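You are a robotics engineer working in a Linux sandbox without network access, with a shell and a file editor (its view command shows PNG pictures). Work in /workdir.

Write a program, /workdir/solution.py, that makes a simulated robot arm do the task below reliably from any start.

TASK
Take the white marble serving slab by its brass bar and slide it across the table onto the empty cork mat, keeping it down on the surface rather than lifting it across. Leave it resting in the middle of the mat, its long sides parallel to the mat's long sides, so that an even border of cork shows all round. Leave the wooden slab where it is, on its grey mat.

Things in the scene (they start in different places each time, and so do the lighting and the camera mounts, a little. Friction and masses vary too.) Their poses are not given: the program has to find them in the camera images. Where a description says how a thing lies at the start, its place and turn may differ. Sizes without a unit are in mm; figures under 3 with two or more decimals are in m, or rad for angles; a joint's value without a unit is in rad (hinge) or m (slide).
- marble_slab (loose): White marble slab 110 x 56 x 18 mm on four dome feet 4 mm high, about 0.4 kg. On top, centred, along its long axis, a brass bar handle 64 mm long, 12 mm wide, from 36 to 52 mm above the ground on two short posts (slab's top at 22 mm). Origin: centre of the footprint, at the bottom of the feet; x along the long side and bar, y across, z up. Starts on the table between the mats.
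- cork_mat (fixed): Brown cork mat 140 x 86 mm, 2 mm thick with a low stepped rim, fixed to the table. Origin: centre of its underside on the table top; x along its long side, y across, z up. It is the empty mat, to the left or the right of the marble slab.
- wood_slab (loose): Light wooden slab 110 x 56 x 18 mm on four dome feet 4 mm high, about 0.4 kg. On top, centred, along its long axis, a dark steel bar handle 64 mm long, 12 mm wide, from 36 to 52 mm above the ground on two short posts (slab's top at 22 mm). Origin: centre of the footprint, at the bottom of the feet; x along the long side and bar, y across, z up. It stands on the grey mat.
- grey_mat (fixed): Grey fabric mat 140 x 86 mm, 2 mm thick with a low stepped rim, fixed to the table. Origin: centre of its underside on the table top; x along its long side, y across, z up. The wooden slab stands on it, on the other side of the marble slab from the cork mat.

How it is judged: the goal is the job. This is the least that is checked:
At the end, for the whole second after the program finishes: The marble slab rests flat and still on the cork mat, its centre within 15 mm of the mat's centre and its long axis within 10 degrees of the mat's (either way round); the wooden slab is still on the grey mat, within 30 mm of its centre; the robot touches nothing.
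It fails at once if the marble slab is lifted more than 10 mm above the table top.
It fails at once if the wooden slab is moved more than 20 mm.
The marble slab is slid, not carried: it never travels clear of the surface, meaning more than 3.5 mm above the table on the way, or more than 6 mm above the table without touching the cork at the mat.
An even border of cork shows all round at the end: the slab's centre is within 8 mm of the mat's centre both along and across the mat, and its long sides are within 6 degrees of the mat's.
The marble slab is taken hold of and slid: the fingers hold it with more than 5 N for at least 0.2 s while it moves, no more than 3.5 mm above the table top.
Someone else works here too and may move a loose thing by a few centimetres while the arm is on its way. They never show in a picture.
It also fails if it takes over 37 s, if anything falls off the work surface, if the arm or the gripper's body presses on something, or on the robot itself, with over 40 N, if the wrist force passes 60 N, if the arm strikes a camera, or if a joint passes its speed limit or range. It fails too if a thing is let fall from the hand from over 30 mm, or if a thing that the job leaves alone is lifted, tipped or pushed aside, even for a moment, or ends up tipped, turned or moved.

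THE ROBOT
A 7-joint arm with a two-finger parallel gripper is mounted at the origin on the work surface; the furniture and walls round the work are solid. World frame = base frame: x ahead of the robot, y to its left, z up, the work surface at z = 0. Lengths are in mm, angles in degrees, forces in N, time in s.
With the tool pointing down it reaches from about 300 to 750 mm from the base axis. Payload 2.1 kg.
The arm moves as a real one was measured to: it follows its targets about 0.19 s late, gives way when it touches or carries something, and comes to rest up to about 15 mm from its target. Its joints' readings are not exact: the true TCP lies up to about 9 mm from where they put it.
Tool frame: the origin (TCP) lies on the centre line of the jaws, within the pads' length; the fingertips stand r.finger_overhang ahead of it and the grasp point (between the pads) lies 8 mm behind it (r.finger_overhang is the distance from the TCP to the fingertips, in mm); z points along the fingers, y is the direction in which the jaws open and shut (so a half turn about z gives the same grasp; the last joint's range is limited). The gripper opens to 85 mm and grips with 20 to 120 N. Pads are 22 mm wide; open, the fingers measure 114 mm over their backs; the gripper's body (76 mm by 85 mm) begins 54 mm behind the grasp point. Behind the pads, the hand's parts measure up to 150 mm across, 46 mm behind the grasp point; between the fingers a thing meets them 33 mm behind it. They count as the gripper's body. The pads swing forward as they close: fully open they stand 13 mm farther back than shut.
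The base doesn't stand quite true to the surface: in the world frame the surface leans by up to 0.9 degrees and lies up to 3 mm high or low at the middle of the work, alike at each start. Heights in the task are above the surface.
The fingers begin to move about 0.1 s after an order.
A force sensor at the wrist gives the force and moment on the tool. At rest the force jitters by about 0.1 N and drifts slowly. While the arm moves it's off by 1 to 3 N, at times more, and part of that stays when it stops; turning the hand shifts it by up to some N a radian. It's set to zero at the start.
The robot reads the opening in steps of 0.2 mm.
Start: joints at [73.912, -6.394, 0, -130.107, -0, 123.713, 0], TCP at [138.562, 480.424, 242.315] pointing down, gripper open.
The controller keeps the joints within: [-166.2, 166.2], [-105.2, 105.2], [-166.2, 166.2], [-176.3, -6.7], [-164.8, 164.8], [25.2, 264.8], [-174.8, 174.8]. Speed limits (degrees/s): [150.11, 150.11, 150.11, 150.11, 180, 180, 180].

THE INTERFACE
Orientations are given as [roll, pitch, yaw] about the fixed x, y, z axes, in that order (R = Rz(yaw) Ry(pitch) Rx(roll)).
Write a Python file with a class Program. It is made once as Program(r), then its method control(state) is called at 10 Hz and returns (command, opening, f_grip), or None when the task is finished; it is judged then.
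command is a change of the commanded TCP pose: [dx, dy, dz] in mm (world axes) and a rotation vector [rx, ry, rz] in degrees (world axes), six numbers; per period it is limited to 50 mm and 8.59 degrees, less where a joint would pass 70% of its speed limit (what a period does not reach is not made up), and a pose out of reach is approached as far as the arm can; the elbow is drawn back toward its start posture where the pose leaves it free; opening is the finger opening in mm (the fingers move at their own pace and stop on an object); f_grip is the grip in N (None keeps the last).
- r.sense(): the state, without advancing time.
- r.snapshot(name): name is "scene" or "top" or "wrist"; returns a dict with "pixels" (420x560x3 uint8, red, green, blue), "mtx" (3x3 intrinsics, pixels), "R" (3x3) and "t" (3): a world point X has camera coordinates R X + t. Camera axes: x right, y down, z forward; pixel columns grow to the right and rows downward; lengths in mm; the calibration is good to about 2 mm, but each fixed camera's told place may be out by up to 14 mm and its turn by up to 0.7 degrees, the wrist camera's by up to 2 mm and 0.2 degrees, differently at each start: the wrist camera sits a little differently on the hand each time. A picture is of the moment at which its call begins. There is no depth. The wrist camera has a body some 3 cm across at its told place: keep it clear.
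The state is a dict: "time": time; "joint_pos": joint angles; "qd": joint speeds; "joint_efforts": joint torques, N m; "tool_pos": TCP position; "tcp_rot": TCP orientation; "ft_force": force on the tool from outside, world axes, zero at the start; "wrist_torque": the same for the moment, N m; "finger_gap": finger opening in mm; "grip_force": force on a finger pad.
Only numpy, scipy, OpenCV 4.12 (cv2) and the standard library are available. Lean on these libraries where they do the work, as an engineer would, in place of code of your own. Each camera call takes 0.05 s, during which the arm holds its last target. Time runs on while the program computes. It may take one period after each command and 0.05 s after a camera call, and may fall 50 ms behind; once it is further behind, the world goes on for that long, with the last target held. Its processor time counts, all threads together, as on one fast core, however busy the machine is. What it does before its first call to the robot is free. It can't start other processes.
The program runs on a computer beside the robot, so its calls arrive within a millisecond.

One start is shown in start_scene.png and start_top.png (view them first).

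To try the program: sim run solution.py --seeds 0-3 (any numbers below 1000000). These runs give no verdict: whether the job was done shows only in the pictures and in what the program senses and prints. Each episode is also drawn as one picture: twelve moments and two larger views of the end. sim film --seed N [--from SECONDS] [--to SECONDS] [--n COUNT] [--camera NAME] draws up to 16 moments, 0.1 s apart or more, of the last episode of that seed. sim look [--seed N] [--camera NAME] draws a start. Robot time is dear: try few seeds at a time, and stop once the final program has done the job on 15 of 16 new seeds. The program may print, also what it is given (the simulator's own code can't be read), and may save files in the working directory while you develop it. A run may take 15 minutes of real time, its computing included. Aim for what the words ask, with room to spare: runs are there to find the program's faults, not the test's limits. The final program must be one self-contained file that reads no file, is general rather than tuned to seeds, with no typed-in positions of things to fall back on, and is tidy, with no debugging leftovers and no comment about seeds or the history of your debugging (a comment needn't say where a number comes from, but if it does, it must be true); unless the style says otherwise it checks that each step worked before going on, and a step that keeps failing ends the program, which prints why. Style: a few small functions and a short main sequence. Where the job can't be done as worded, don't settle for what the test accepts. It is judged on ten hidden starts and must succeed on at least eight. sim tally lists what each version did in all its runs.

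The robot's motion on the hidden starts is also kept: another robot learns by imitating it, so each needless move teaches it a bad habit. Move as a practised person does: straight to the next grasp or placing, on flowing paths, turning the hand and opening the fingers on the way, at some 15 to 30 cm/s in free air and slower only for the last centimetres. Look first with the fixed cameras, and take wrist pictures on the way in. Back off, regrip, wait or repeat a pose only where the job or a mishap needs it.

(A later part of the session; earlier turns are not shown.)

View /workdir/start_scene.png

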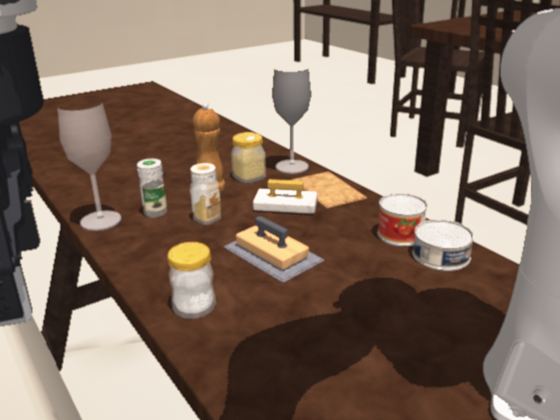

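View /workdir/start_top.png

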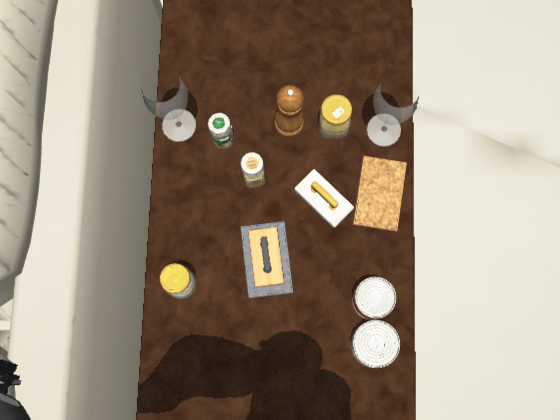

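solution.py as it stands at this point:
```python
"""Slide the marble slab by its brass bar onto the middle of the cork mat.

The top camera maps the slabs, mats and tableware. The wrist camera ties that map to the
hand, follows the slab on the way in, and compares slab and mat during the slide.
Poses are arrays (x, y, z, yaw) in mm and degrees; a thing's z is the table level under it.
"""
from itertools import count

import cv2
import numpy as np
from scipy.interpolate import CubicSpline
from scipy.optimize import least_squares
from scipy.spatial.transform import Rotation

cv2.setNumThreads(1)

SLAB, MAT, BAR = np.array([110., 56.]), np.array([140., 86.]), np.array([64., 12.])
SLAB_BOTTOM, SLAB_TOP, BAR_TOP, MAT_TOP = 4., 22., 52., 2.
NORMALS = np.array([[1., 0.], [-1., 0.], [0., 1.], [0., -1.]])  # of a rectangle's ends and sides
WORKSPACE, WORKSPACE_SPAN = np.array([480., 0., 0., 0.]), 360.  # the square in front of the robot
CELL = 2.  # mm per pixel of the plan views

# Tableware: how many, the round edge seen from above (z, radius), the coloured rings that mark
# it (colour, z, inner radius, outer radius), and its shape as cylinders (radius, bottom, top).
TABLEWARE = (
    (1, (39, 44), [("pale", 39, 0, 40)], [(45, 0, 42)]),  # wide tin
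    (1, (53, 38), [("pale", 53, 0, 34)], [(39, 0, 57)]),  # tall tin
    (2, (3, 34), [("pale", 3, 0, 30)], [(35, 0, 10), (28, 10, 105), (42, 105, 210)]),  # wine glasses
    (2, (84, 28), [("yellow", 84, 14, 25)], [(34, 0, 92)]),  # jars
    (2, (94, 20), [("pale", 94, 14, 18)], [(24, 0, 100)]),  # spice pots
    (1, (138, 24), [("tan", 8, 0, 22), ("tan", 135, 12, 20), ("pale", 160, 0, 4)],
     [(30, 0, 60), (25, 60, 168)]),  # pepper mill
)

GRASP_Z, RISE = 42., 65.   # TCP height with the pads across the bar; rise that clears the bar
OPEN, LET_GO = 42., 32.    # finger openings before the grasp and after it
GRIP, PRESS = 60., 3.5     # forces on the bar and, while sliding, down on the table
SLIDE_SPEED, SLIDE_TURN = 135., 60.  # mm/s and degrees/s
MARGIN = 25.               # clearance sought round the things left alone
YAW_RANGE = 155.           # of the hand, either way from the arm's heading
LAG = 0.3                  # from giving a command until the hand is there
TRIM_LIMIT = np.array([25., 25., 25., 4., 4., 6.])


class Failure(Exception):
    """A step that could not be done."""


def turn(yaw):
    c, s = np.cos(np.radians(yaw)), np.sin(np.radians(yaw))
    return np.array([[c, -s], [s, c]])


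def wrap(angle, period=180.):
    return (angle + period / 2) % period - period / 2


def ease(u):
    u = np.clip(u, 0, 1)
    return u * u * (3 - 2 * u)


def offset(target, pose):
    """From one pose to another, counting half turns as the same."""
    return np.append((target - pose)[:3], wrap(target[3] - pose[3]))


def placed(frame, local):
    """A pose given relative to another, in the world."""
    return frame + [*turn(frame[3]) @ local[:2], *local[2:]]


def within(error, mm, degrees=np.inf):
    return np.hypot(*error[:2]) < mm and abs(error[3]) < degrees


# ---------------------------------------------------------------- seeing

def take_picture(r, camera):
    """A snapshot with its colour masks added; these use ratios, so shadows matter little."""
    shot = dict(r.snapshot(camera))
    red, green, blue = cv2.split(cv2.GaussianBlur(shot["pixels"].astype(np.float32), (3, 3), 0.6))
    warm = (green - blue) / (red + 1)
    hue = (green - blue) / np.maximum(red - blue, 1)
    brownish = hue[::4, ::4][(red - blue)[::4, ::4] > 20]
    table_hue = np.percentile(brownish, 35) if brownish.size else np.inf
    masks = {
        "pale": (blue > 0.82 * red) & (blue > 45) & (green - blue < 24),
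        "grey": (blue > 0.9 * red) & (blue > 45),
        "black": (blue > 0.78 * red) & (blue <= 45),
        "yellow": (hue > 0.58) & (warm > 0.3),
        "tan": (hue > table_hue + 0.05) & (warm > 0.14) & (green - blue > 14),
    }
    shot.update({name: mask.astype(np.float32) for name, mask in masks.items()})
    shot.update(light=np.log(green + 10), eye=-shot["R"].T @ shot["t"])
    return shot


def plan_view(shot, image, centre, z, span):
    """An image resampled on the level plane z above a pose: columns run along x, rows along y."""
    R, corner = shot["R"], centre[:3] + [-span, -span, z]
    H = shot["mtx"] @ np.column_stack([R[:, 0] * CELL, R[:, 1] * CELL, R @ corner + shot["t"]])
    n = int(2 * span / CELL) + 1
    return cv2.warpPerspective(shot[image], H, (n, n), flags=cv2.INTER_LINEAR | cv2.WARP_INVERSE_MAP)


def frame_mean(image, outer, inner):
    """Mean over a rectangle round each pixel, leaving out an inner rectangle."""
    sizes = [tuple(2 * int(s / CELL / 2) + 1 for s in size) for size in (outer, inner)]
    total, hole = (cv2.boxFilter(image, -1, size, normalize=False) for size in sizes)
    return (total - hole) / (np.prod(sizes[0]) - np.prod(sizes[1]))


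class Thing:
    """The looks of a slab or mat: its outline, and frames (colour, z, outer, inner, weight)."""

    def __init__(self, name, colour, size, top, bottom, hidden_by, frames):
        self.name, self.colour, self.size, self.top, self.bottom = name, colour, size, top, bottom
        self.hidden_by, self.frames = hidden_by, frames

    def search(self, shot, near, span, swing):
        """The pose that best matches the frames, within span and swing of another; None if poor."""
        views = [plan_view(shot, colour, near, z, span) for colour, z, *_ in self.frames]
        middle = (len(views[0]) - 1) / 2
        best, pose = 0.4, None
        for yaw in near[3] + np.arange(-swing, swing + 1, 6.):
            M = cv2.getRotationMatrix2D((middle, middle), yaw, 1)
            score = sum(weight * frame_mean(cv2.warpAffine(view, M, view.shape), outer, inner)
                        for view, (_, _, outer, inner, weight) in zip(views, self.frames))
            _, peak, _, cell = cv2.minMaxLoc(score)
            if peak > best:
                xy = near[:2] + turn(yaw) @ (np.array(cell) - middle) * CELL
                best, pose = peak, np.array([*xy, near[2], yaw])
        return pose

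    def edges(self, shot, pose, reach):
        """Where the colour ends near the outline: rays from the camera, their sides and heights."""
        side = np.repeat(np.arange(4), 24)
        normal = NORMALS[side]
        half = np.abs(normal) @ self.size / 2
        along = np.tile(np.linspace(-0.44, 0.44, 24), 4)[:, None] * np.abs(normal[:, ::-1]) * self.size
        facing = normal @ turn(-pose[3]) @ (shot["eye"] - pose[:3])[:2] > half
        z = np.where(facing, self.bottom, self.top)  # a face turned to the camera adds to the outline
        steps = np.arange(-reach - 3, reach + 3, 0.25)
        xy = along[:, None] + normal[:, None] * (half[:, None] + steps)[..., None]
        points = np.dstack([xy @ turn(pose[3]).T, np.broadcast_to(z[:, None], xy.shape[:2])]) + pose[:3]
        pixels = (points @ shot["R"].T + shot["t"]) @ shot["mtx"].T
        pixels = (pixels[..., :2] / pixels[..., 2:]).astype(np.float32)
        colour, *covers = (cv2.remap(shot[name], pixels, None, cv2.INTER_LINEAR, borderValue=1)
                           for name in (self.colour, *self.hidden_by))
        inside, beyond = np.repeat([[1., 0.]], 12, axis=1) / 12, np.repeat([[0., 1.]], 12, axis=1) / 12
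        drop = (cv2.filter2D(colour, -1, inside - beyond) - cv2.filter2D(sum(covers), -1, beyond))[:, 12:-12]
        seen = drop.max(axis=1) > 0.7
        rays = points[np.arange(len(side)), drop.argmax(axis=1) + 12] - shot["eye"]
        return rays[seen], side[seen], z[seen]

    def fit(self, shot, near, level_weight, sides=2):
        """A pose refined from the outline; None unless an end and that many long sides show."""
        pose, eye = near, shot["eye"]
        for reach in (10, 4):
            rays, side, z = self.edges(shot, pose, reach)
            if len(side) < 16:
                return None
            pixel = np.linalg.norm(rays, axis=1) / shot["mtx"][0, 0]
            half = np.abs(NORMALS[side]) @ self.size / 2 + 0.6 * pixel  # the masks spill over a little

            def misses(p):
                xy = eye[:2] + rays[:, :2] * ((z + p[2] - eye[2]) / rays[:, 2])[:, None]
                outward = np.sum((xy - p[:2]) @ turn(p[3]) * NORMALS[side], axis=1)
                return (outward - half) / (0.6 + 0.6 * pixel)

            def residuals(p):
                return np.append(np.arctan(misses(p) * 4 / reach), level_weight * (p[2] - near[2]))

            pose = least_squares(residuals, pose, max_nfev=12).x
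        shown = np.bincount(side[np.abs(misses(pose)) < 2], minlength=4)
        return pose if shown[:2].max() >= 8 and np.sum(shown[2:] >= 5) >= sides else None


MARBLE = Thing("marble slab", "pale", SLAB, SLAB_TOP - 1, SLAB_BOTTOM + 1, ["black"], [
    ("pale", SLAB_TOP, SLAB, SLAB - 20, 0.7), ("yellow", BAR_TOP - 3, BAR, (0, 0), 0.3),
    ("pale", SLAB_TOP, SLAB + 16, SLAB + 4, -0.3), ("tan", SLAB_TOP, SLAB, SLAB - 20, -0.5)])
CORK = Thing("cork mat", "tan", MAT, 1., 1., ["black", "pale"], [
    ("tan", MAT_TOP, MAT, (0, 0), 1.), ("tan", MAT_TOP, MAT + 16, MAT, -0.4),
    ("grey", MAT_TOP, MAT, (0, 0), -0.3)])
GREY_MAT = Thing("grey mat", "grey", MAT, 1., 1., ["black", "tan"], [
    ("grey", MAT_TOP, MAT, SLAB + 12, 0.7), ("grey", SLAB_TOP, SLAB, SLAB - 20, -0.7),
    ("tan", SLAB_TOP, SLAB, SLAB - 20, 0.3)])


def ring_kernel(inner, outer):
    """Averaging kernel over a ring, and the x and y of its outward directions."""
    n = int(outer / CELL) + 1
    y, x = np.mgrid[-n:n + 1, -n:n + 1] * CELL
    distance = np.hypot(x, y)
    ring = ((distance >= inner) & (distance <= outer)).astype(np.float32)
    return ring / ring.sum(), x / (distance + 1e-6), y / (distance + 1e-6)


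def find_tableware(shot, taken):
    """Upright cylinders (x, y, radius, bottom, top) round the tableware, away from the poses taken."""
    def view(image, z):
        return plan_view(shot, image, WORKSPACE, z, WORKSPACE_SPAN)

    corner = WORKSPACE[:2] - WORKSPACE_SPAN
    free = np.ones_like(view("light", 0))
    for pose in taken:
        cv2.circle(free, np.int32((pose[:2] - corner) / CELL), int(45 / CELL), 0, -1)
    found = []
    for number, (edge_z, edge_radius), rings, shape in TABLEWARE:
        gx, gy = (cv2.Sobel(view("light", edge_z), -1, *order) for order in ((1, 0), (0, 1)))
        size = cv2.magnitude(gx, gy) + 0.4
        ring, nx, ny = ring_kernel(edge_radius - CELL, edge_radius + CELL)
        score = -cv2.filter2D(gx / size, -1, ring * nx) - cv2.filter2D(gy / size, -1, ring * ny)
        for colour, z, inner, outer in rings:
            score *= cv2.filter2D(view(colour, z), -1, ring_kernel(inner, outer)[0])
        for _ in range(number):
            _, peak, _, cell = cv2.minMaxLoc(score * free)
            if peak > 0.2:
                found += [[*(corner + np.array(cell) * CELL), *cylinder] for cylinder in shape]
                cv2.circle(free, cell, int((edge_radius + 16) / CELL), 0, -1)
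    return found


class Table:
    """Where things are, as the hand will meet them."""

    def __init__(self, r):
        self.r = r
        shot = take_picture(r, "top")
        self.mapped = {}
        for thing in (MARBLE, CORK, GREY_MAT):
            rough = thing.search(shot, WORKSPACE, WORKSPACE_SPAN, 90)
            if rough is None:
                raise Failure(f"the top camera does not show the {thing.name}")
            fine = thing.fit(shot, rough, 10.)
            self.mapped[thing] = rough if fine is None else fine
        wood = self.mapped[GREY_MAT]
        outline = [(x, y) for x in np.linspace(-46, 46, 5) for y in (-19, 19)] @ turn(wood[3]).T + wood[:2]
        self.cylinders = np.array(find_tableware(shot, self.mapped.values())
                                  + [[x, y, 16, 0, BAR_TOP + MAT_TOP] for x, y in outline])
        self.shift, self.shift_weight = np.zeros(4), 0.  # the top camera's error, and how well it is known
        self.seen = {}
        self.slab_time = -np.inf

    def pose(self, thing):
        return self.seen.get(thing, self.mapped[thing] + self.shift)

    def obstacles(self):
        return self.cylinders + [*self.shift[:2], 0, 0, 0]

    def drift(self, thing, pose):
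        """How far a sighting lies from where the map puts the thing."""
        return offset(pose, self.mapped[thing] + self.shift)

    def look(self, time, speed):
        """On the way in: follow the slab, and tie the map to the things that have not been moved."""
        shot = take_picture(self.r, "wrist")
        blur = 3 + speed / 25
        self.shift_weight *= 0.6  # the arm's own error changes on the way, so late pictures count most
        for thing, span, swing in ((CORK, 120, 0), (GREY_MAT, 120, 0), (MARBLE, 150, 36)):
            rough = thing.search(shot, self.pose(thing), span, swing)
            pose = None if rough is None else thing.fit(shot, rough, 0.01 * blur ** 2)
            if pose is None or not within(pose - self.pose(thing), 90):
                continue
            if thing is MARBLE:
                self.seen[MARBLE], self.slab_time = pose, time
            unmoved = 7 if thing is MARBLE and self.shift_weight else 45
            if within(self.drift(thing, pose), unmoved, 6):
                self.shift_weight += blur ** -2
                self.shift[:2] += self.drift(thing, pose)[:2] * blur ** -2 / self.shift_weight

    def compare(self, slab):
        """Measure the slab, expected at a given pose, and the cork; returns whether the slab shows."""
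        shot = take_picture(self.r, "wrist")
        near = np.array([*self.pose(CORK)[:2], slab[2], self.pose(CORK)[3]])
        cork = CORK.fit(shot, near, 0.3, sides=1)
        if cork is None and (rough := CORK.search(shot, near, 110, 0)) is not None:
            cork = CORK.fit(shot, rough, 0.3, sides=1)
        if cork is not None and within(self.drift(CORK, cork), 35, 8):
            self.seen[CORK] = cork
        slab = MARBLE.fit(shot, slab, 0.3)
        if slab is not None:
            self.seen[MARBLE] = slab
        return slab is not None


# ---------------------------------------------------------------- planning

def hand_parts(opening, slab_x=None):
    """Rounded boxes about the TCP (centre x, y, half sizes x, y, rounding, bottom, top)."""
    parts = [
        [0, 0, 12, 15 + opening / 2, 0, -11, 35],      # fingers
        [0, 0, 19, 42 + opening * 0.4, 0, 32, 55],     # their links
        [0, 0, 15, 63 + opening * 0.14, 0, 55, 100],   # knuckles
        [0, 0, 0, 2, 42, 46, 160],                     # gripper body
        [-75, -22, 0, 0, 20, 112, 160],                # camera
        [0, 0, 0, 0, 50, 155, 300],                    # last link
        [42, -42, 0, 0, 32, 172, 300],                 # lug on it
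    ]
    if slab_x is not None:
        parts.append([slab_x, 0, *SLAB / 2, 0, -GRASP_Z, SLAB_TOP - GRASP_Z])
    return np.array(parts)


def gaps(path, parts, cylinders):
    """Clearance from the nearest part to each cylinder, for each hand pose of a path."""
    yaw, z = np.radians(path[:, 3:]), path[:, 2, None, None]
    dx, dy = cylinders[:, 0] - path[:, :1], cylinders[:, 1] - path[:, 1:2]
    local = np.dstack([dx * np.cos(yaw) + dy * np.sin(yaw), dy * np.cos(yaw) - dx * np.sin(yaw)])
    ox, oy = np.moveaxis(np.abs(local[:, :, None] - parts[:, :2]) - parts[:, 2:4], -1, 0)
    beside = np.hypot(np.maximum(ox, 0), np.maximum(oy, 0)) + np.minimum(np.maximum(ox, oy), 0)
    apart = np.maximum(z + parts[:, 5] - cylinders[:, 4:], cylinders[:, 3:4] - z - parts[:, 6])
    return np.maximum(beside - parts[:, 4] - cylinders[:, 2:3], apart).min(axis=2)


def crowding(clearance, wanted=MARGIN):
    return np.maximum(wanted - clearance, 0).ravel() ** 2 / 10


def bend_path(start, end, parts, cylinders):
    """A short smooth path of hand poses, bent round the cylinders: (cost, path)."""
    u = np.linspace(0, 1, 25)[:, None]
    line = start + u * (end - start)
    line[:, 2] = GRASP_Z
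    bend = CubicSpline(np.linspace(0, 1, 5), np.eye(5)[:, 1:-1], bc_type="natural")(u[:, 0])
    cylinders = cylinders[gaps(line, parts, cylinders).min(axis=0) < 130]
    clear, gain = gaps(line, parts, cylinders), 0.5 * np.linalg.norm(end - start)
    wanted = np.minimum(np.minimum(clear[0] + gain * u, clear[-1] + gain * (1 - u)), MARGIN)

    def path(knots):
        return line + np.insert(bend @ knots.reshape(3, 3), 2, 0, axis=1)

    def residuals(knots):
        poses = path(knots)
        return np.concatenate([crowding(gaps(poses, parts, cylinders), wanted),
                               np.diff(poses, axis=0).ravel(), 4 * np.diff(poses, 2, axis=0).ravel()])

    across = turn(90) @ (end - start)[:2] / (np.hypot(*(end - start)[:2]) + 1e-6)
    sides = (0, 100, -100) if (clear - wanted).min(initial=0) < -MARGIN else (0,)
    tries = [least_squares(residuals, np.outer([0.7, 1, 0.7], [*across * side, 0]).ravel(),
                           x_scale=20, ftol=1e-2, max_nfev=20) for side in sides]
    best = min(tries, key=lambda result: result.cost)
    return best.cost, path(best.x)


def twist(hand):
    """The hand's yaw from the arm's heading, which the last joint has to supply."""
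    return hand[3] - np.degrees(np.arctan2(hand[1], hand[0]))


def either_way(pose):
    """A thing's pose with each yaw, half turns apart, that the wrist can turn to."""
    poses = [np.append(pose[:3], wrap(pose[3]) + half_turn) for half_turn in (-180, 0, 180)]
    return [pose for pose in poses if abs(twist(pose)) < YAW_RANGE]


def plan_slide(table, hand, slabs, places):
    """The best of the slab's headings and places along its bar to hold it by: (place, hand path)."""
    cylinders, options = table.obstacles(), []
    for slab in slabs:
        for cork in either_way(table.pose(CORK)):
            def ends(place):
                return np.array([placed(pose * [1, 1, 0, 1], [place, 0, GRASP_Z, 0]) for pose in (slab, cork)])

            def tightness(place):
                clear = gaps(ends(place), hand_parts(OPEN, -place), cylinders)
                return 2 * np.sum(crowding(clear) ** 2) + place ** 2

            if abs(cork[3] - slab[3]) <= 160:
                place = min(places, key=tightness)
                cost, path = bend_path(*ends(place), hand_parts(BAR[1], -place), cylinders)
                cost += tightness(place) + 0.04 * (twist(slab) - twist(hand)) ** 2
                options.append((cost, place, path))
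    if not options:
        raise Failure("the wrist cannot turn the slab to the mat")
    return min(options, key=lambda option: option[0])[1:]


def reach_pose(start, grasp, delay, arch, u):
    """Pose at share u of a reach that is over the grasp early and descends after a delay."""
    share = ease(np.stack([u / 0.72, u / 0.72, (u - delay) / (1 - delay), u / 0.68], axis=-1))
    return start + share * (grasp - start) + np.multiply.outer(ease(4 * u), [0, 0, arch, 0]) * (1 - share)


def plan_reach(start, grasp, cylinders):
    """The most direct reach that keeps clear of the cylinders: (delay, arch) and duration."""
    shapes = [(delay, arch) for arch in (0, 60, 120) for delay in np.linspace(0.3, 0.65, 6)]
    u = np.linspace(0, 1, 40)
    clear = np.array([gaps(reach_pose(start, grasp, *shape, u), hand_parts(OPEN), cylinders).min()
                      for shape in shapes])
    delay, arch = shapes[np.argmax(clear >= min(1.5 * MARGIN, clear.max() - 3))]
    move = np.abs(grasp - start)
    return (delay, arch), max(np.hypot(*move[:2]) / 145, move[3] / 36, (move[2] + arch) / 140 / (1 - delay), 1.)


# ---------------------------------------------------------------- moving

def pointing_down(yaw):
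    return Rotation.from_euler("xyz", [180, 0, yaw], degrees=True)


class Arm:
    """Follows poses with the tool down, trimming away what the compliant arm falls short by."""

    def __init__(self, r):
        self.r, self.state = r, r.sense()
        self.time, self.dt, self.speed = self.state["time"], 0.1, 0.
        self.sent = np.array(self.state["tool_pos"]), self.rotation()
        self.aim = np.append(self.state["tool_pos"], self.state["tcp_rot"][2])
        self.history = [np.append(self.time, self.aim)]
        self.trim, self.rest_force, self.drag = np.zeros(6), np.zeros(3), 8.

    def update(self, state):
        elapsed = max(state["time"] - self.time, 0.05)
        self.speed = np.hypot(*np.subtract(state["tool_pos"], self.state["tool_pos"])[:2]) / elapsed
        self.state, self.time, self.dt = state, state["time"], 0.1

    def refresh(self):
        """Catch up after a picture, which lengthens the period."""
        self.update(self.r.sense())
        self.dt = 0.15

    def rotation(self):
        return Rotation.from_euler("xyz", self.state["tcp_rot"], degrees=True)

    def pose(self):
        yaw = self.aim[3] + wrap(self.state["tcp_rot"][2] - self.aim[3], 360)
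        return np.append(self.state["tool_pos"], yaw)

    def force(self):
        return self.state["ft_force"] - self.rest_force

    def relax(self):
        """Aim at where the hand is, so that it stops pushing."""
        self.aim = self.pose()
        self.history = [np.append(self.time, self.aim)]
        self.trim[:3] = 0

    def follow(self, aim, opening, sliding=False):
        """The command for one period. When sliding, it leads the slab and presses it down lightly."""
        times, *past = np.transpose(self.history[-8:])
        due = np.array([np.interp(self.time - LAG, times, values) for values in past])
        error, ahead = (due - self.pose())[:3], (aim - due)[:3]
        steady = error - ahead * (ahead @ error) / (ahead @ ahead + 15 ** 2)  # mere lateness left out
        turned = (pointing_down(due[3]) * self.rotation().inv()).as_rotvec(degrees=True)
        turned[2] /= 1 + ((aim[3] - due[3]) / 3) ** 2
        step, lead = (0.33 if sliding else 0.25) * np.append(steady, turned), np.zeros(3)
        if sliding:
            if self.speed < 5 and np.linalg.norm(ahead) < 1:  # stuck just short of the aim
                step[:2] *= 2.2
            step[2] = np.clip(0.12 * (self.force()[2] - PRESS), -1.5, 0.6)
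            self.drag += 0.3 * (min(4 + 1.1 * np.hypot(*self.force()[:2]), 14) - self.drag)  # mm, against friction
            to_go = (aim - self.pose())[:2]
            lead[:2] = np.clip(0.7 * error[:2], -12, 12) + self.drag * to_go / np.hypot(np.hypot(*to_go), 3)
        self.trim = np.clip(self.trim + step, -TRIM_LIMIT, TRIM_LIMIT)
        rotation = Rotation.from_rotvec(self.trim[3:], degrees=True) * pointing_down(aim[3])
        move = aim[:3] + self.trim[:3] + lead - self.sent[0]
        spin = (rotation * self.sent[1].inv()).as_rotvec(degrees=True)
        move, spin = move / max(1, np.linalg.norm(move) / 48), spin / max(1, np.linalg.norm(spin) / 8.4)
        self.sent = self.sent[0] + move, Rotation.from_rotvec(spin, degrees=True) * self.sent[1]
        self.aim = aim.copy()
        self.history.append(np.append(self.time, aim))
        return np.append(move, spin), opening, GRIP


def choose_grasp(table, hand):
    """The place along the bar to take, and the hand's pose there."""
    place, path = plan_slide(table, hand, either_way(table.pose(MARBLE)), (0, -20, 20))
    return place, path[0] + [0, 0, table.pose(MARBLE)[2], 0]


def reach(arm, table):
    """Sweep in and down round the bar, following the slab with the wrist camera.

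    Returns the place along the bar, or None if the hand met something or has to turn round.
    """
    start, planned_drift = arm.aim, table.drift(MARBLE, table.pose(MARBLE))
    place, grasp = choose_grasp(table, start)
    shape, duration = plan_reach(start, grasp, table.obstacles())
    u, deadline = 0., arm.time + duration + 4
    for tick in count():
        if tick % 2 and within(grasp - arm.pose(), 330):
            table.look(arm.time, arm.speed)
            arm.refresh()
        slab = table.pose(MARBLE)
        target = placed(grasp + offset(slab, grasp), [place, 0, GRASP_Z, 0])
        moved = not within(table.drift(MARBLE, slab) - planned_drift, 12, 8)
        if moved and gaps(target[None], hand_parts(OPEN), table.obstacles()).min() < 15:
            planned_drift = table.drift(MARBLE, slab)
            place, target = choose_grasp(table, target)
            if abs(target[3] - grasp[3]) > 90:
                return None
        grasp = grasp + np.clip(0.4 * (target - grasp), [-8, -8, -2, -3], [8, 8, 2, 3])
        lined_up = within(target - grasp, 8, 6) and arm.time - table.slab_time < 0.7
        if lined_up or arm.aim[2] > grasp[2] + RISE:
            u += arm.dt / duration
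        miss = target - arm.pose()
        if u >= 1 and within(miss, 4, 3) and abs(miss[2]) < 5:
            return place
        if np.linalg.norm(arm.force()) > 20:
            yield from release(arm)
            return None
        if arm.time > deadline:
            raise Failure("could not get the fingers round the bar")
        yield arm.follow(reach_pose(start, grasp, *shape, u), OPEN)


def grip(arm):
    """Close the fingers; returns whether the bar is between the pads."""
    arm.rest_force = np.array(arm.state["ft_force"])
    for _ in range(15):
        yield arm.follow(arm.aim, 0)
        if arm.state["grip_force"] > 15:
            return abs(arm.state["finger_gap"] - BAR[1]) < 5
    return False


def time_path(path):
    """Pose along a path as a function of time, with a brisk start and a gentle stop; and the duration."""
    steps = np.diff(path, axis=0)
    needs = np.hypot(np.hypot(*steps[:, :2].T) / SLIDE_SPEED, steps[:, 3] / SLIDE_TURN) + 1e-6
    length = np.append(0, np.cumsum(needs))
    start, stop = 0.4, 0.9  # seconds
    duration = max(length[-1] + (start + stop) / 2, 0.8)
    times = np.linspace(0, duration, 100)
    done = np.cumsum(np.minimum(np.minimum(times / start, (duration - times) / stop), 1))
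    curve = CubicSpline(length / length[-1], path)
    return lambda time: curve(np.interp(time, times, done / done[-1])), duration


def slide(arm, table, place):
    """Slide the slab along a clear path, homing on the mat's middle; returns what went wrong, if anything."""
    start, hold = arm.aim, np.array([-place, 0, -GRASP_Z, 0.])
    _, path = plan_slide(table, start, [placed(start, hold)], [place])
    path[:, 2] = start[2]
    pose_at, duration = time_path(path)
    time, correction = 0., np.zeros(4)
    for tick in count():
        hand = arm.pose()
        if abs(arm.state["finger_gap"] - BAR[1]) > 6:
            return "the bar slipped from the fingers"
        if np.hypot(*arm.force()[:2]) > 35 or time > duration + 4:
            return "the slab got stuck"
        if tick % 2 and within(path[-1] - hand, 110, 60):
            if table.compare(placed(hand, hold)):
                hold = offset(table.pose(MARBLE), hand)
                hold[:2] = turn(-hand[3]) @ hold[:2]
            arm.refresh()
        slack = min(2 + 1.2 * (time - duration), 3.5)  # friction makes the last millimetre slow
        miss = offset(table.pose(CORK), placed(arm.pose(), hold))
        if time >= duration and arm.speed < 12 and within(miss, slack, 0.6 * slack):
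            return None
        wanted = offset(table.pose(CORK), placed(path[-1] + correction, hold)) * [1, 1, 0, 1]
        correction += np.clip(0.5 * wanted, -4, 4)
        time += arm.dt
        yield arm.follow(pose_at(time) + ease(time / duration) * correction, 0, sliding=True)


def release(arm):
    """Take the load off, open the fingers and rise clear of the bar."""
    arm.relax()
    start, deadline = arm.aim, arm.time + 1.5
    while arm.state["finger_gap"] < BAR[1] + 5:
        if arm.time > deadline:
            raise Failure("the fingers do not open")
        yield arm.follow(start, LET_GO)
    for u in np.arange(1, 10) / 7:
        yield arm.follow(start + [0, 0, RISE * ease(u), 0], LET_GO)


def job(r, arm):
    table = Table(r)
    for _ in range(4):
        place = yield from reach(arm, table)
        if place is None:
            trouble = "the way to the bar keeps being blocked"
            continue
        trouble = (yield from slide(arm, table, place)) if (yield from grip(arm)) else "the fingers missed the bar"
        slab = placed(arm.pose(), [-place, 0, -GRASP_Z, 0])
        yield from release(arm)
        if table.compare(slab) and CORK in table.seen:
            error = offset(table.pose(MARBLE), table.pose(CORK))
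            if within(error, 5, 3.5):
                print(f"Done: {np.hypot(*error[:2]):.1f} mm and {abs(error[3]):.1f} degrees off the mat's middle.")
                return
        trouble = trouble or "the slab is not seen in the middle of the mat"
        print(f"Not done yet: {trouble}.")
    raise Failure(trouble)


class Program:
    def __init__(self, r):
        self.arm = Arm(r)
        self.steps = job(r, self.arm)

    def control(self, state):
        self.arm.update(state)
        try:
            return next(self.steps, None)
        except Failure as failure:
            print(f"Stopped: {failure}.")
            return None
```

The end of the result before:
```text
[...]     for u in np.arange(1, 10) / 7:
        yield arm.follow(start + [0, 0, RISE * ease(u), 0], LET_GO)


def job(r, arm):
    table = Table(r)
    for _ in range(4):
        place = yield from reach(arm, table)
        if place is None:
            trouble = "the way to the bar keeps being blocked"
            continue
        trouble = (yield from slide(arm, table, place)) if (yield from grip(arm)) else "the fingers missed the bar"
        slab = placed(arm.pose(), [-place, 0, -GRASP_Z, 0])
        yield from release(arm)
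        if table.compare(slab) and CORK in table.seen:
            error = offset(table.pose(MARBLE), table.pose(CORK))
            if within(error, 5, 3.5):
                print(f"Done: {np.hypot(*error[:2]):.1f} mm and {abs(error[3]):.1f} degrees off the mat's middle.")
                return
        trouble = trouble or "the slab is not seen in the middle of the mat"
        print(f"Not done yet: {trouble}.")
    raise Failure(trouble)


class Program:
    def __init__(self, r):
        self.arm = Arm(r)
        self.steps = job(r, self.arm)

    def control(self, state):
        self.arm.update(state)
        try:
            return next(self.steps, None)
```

```bash
cd /workdir; python3 - <<'E'
s=open('solution.py').read()
def rep(a,b):
    global s
    assert s.count(a)==1,a;s=s.replace(a,b)
rep('abs(cork[3] - slab[3]) <= 160','abs(cork[3] - slab[3]) < 200')
rep('''    path[:, 2] = start[2]
''','''    if gaps(path, hand_parts(BAR[1], -place), table.obstacles()).min() < -12:  # beyond the shapes' padding
        return "there is no clear way to the mat"
    path[:, 2] = start[2]
''')
open('solution.py','w').write(s)
E
python3 t3.py 0 | awk '{print $1,$3,$7,$11,$12}' | tr '\n' ';'; echo; sim run solution.py --seeds 1000-1007; sim tally | tail -2
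```

```text
0 -20 78.] 166.] gap;1 -20 -6.] 14.] gap;2 0 -58.] -10.] gap;3 0 70.] 3.] gap;4 0 81.] -8.] gap;5 0 -1.] -5.] gap;6 -20 -37.] -5.] gap;7 0 -26.] -7.] gap;8 0 -48.] 14.] gap;9 -20 -66.] 3.] gap;10 0 21.] -9.] gap;11 0 77.] 165.] gap;12 0 -13.] -11.] gap;13 0 2.] -6.] gap;14 0 42.] 10.] gap;15 0 -23.] -17.] gap;16 20 -53.] 42. -4.];17 0 5.] -3.] gap;18 0 -41.] -15.] gap;19 0 -4.] -12.] gap;20 0 89.] 42. 2.];21 0 -17.] -13.] gap;22 0 7.] 4.] gap;23 0 66.] 167.] gap;24 0 -11.] 42. 1.];25 0 -12.] -5.] gap;26 0 -0.] 3.] gap;27 0 -29.] -6.] gap;28 -20 -2.] -9.] gap;29 0 25.] 3.] gap;30 0 11.] 1.] gap;31 0 55.] 42. 4.];32 0 -10.] -5.] gap;33 0 37.] -13.] gap;34 0 41.] 186.] gap;35 0 -14.] 13.] gap;36 0 -66.] -6.] gap;37 0 -34.] 42. 5.];38 0 -12.] -2.] gap;39 0 4.] -5.] gap;40 0 -25.] -21.] gap;41 -20 148.] 9.] gap;
seed 1000: ran (9.75 s, 0.6 s of it while the program computed)
  peaks (forces smoothed over 0.04 s; joint_speed as a share of its limit): {'wrist_N': 6.66, 'joint_speed': 0.19}; upsets: ['marble_slab was moved 30 mm at 2.9 s']
  printed:
    Done: 1.4 mm and 0.6 degrees off the mat's middle.
seed 1001: ran (9.17 s, 0.62 s of it while the program computed)
  peaks (forces smoothed over 0.04 s; joint_speed as a share of its limit): {'wrist_N': 7.47, 'joint_speed': 0.24}; upsets: ['marble_slab was moved 31 mm at 2.6 s']
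  printed:
    Done: 1.0 mm and 0.2 degrees off the mat's middle.
seed 1002: ran (9.7 s, 0.6 s of it while the program computed)
  peaks (forces smoothed over 0.04 s; joint_speed as a share of its limit): {'wrist_N': 8.21, 'joint_speed': 0.21}
  printed:
    Done: 2.0 mm and 0.8 degrees off the mat's middle.
seed 1003: ran (9.15 s, 0.55 s of it while the program computed)
  peaks (forces smoothed over 0.04 s; joint_speed as a share of its limit): {'wrist_N': 12.8, 'joint_speed': 0.21}; upsets: ['marble_slab was moved 34 mm at 2.5 s']
  printed:
    Done: 1.3 mm and 0.1 degrees off the mat's middle.
seed 1004: ran (9.15 s, 0.55 s of it while the program computed)
  peaks (forces smoothed over 0.04 s; joint_speed as a share of its limit): {'wrist_N': 9.44, 'joint_speed': 0.22}; upsets: ['marble_slab was moved 32 mm at 2.7 s']
  printed:
    Done: 1.3 mm and 0.4 degrees off the mat's middle.
seed 1005: ran (10.06 s, 0.56 s of it while the program computed)
  peaks (forces smoothed over 0.04 s; joint_speed as a share of its limit): {'wrist_N': 13.55, 'joint_speed': 0.26}
  printed:
    Done: 1.1 mm and 0.1 degrees off the mat's middle.
seed 1006: ran (9.51 s, 0.56 s of it while the program computed)
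  peaks (forces smoothed over 0.04 s; joint_speed as a share of its limit): {'wrist_N': 8.95, 'joint_speed': 0.23}; upsets: ['marble_slab was moved 27 mm at 2.7 s']
  printed:
    Done: 2.5 mm and 0.3 degrees off the mat's middle.
seed 1007: ran (10.63 s, 0.53 s of it while the program computed)
  peaks (forces smoothed over 0.04 s; joint_speed as a share of its limit): {'wrist_N': 7.74, 'joint_speed': 0.29}; upsets: ['marble_slab was moved 19 mm at 2.5 s']
  printed:
    Done: 2.0 mm and 0.2 degrees off the mat's middle.
seed 1000 drawn, picture: /workdir/pics/film_24_1000.png
seed 1001 drawn, picture: /workdir/pics/film_24_1001.png
seed 1002 drawn, picture: /workdir/pics/film_24_1002.png
seed 1003 drawn, picture: /workdir/pics/film_24_1003.png
seed 1004 drawn, picture: /workdir/pics/film_24_1004.png
seed 1005 drawn, picture: /workdir/pics/film_24_1005.png
seed 1006 drawn, picture: /workdir/pics/film_24_1006.png
seed 1007 drawn, picture: /workdir/pics/film_24_1007.png
8 run
version 6, dev.py: 4 runs, on seeds 59,61,76,78; peak wrist force 14 N, highest fall 0 mm, largest shift of a thing to be left alone 0 mm
version 7, solution.py as it stands: 8 runs, on seeds 1000-1007; peak wrist force 14 N, highest fall 0 mm, largest shift of a thing to be left alone 0 mm
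```

```bash
cd /workdir; sim run solution.py --seeds 1008-1015 | grep -v drawn; sim tally | tail -1; python3 - <<'E'
import cv2,glob,numpy as np
o=[]
for s in range(1000,1016):
    I=cv2.imread(glob.glob(f'pics/film_*_{s}.png')[0]);o.append(cv2.putText(np.hstack([I[700:1050,200:480],I[700:1080,720:1070][:350]]),str(s),(5,25),0,.8,(0,255,0),2))
cv2.imwrite('m.png',cv2.resize(np.vstack([np.hstack(o[j:j+4]) for j in range(0,16,4)]),None,fx=.8,fy=.8,interpolation=cv2.INTER_AREA))
E
```

View /workdir/m.png

```text
seed 1008: ran (9.28 s, 0.53 s of it while the program computed)
  peaks (forces smoothed over 0.04 s; joint_speed as a share of its limit): {'wrist_N': 5.81, 'joint_speed': 0.24}; upsets: ['marble_slab was moved 19 mm at 2.5 s']
  printed:
    Done: 1.9 mm and 0.4 degrees off the mat's middle.
seed 1009: ran (12.87 s, 0.88 s of it while the program computed)
  peaks (forces smoothed over 0.04 s; joint_speed as a share of its limit): {'wrist_N': 10.26, 'joint_speed': 0.27}; upsets: ['marble_slab was moved 32 mm at 3.8 s']
  printed:
    Done: 2.3 mm and 0.2 degrees off the mat's middle.
seed 1010: ran (9.57 s, 0.53 s of it while the program computed)
  peaks (forces smoothed over 0.04 s; joint_speed as a share of its limit): {'wrist_N': 8.14, 'joint_speed': 0.25}
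  printed:
    Done: 1.5 mm and 0.5 degrees off the mat's middle.
seed 1011: ran (9.77 s, 0.57 s of it while the program computed)
  peaks (forces smoothed over 0.04 s; joint_speed as a share of its limit): {'wrist_N': 7.81, 'joint_speed': 0.19}; upsets: ['marble_slab was moved 32 mm at 2.5 s']
  printed:
    Done: 2.6 mm and 0.0 degrees off the mat's middle.
seed 1012: ran (10.07 s, 0.62 s of it while the program computed)
  peaks (forces smoothed over 0.04 s; joint_speed as a share of its limit): {'wrist_N': 8.03, 'joint_speed': 0.23}
  printed:
    Done: 0.8 mm and 0.2 degrees off the mat's middle.
seed 1013: ran (9.5 s, 0.65 s of it while the program computed)
  peaks (forces smoothed over 0.04 s; joint_speed as a share of its limit): {'wrist_N': 12.46, 'joint_speed': 0.37}; upsets: ['marble_slab was moved 30 mm at 2.8 s']
  printed:
    Done: 1.4 mm and 0.3 degrees off the mat's middle.
seed 1014: ran (9.46 s, 0.56 s of it while the program computed)
  peaks (forces smoothed over 0.04 s; joint_speed as a share of its limit): {'wrist_N': 7.05, 'joint_speed': 0.24}
  printed:
    Done: 1.4 mm and 0.8 degrees off the mat's middle.
seed 1015: ran (10.46 s, 0.61 s of it while the program computed)
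  peaks (forces smoothed over 0.04 s; joint_speed as a share of its limit): {'wrist_N': 7.23, 'joint_speed': 0.29}; upsets: ['marble_slab was moved 29 mm at 2.6 s']
  printed:
    Done: 2.0 mm and 0.7 degrees off the mat's middle.
8 run
version 7, solution.py as it stands: 16 runs, on seeds 1000-1015; peak wrist force 14 N, highest fall 0 mm, largest shift of a thing to be left alone 0 mm
```

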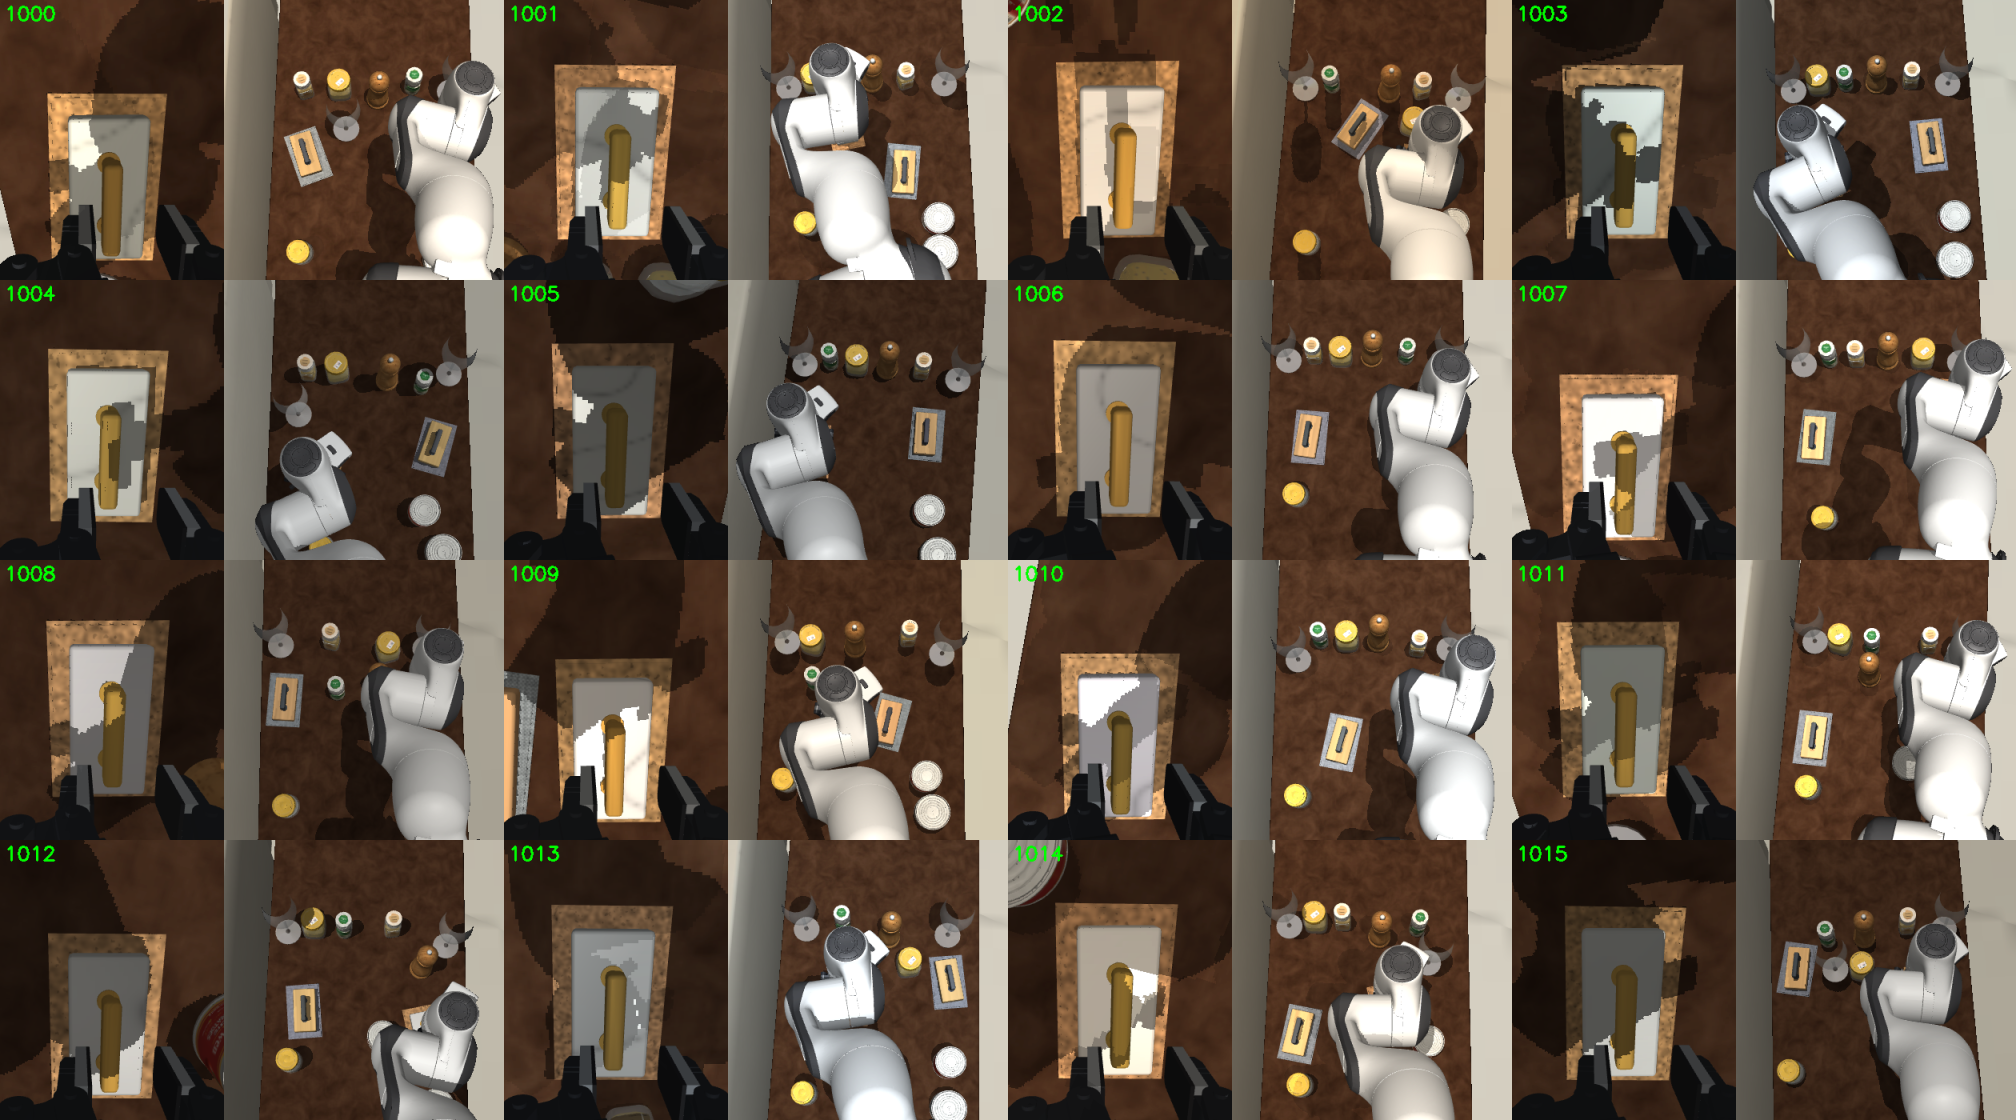

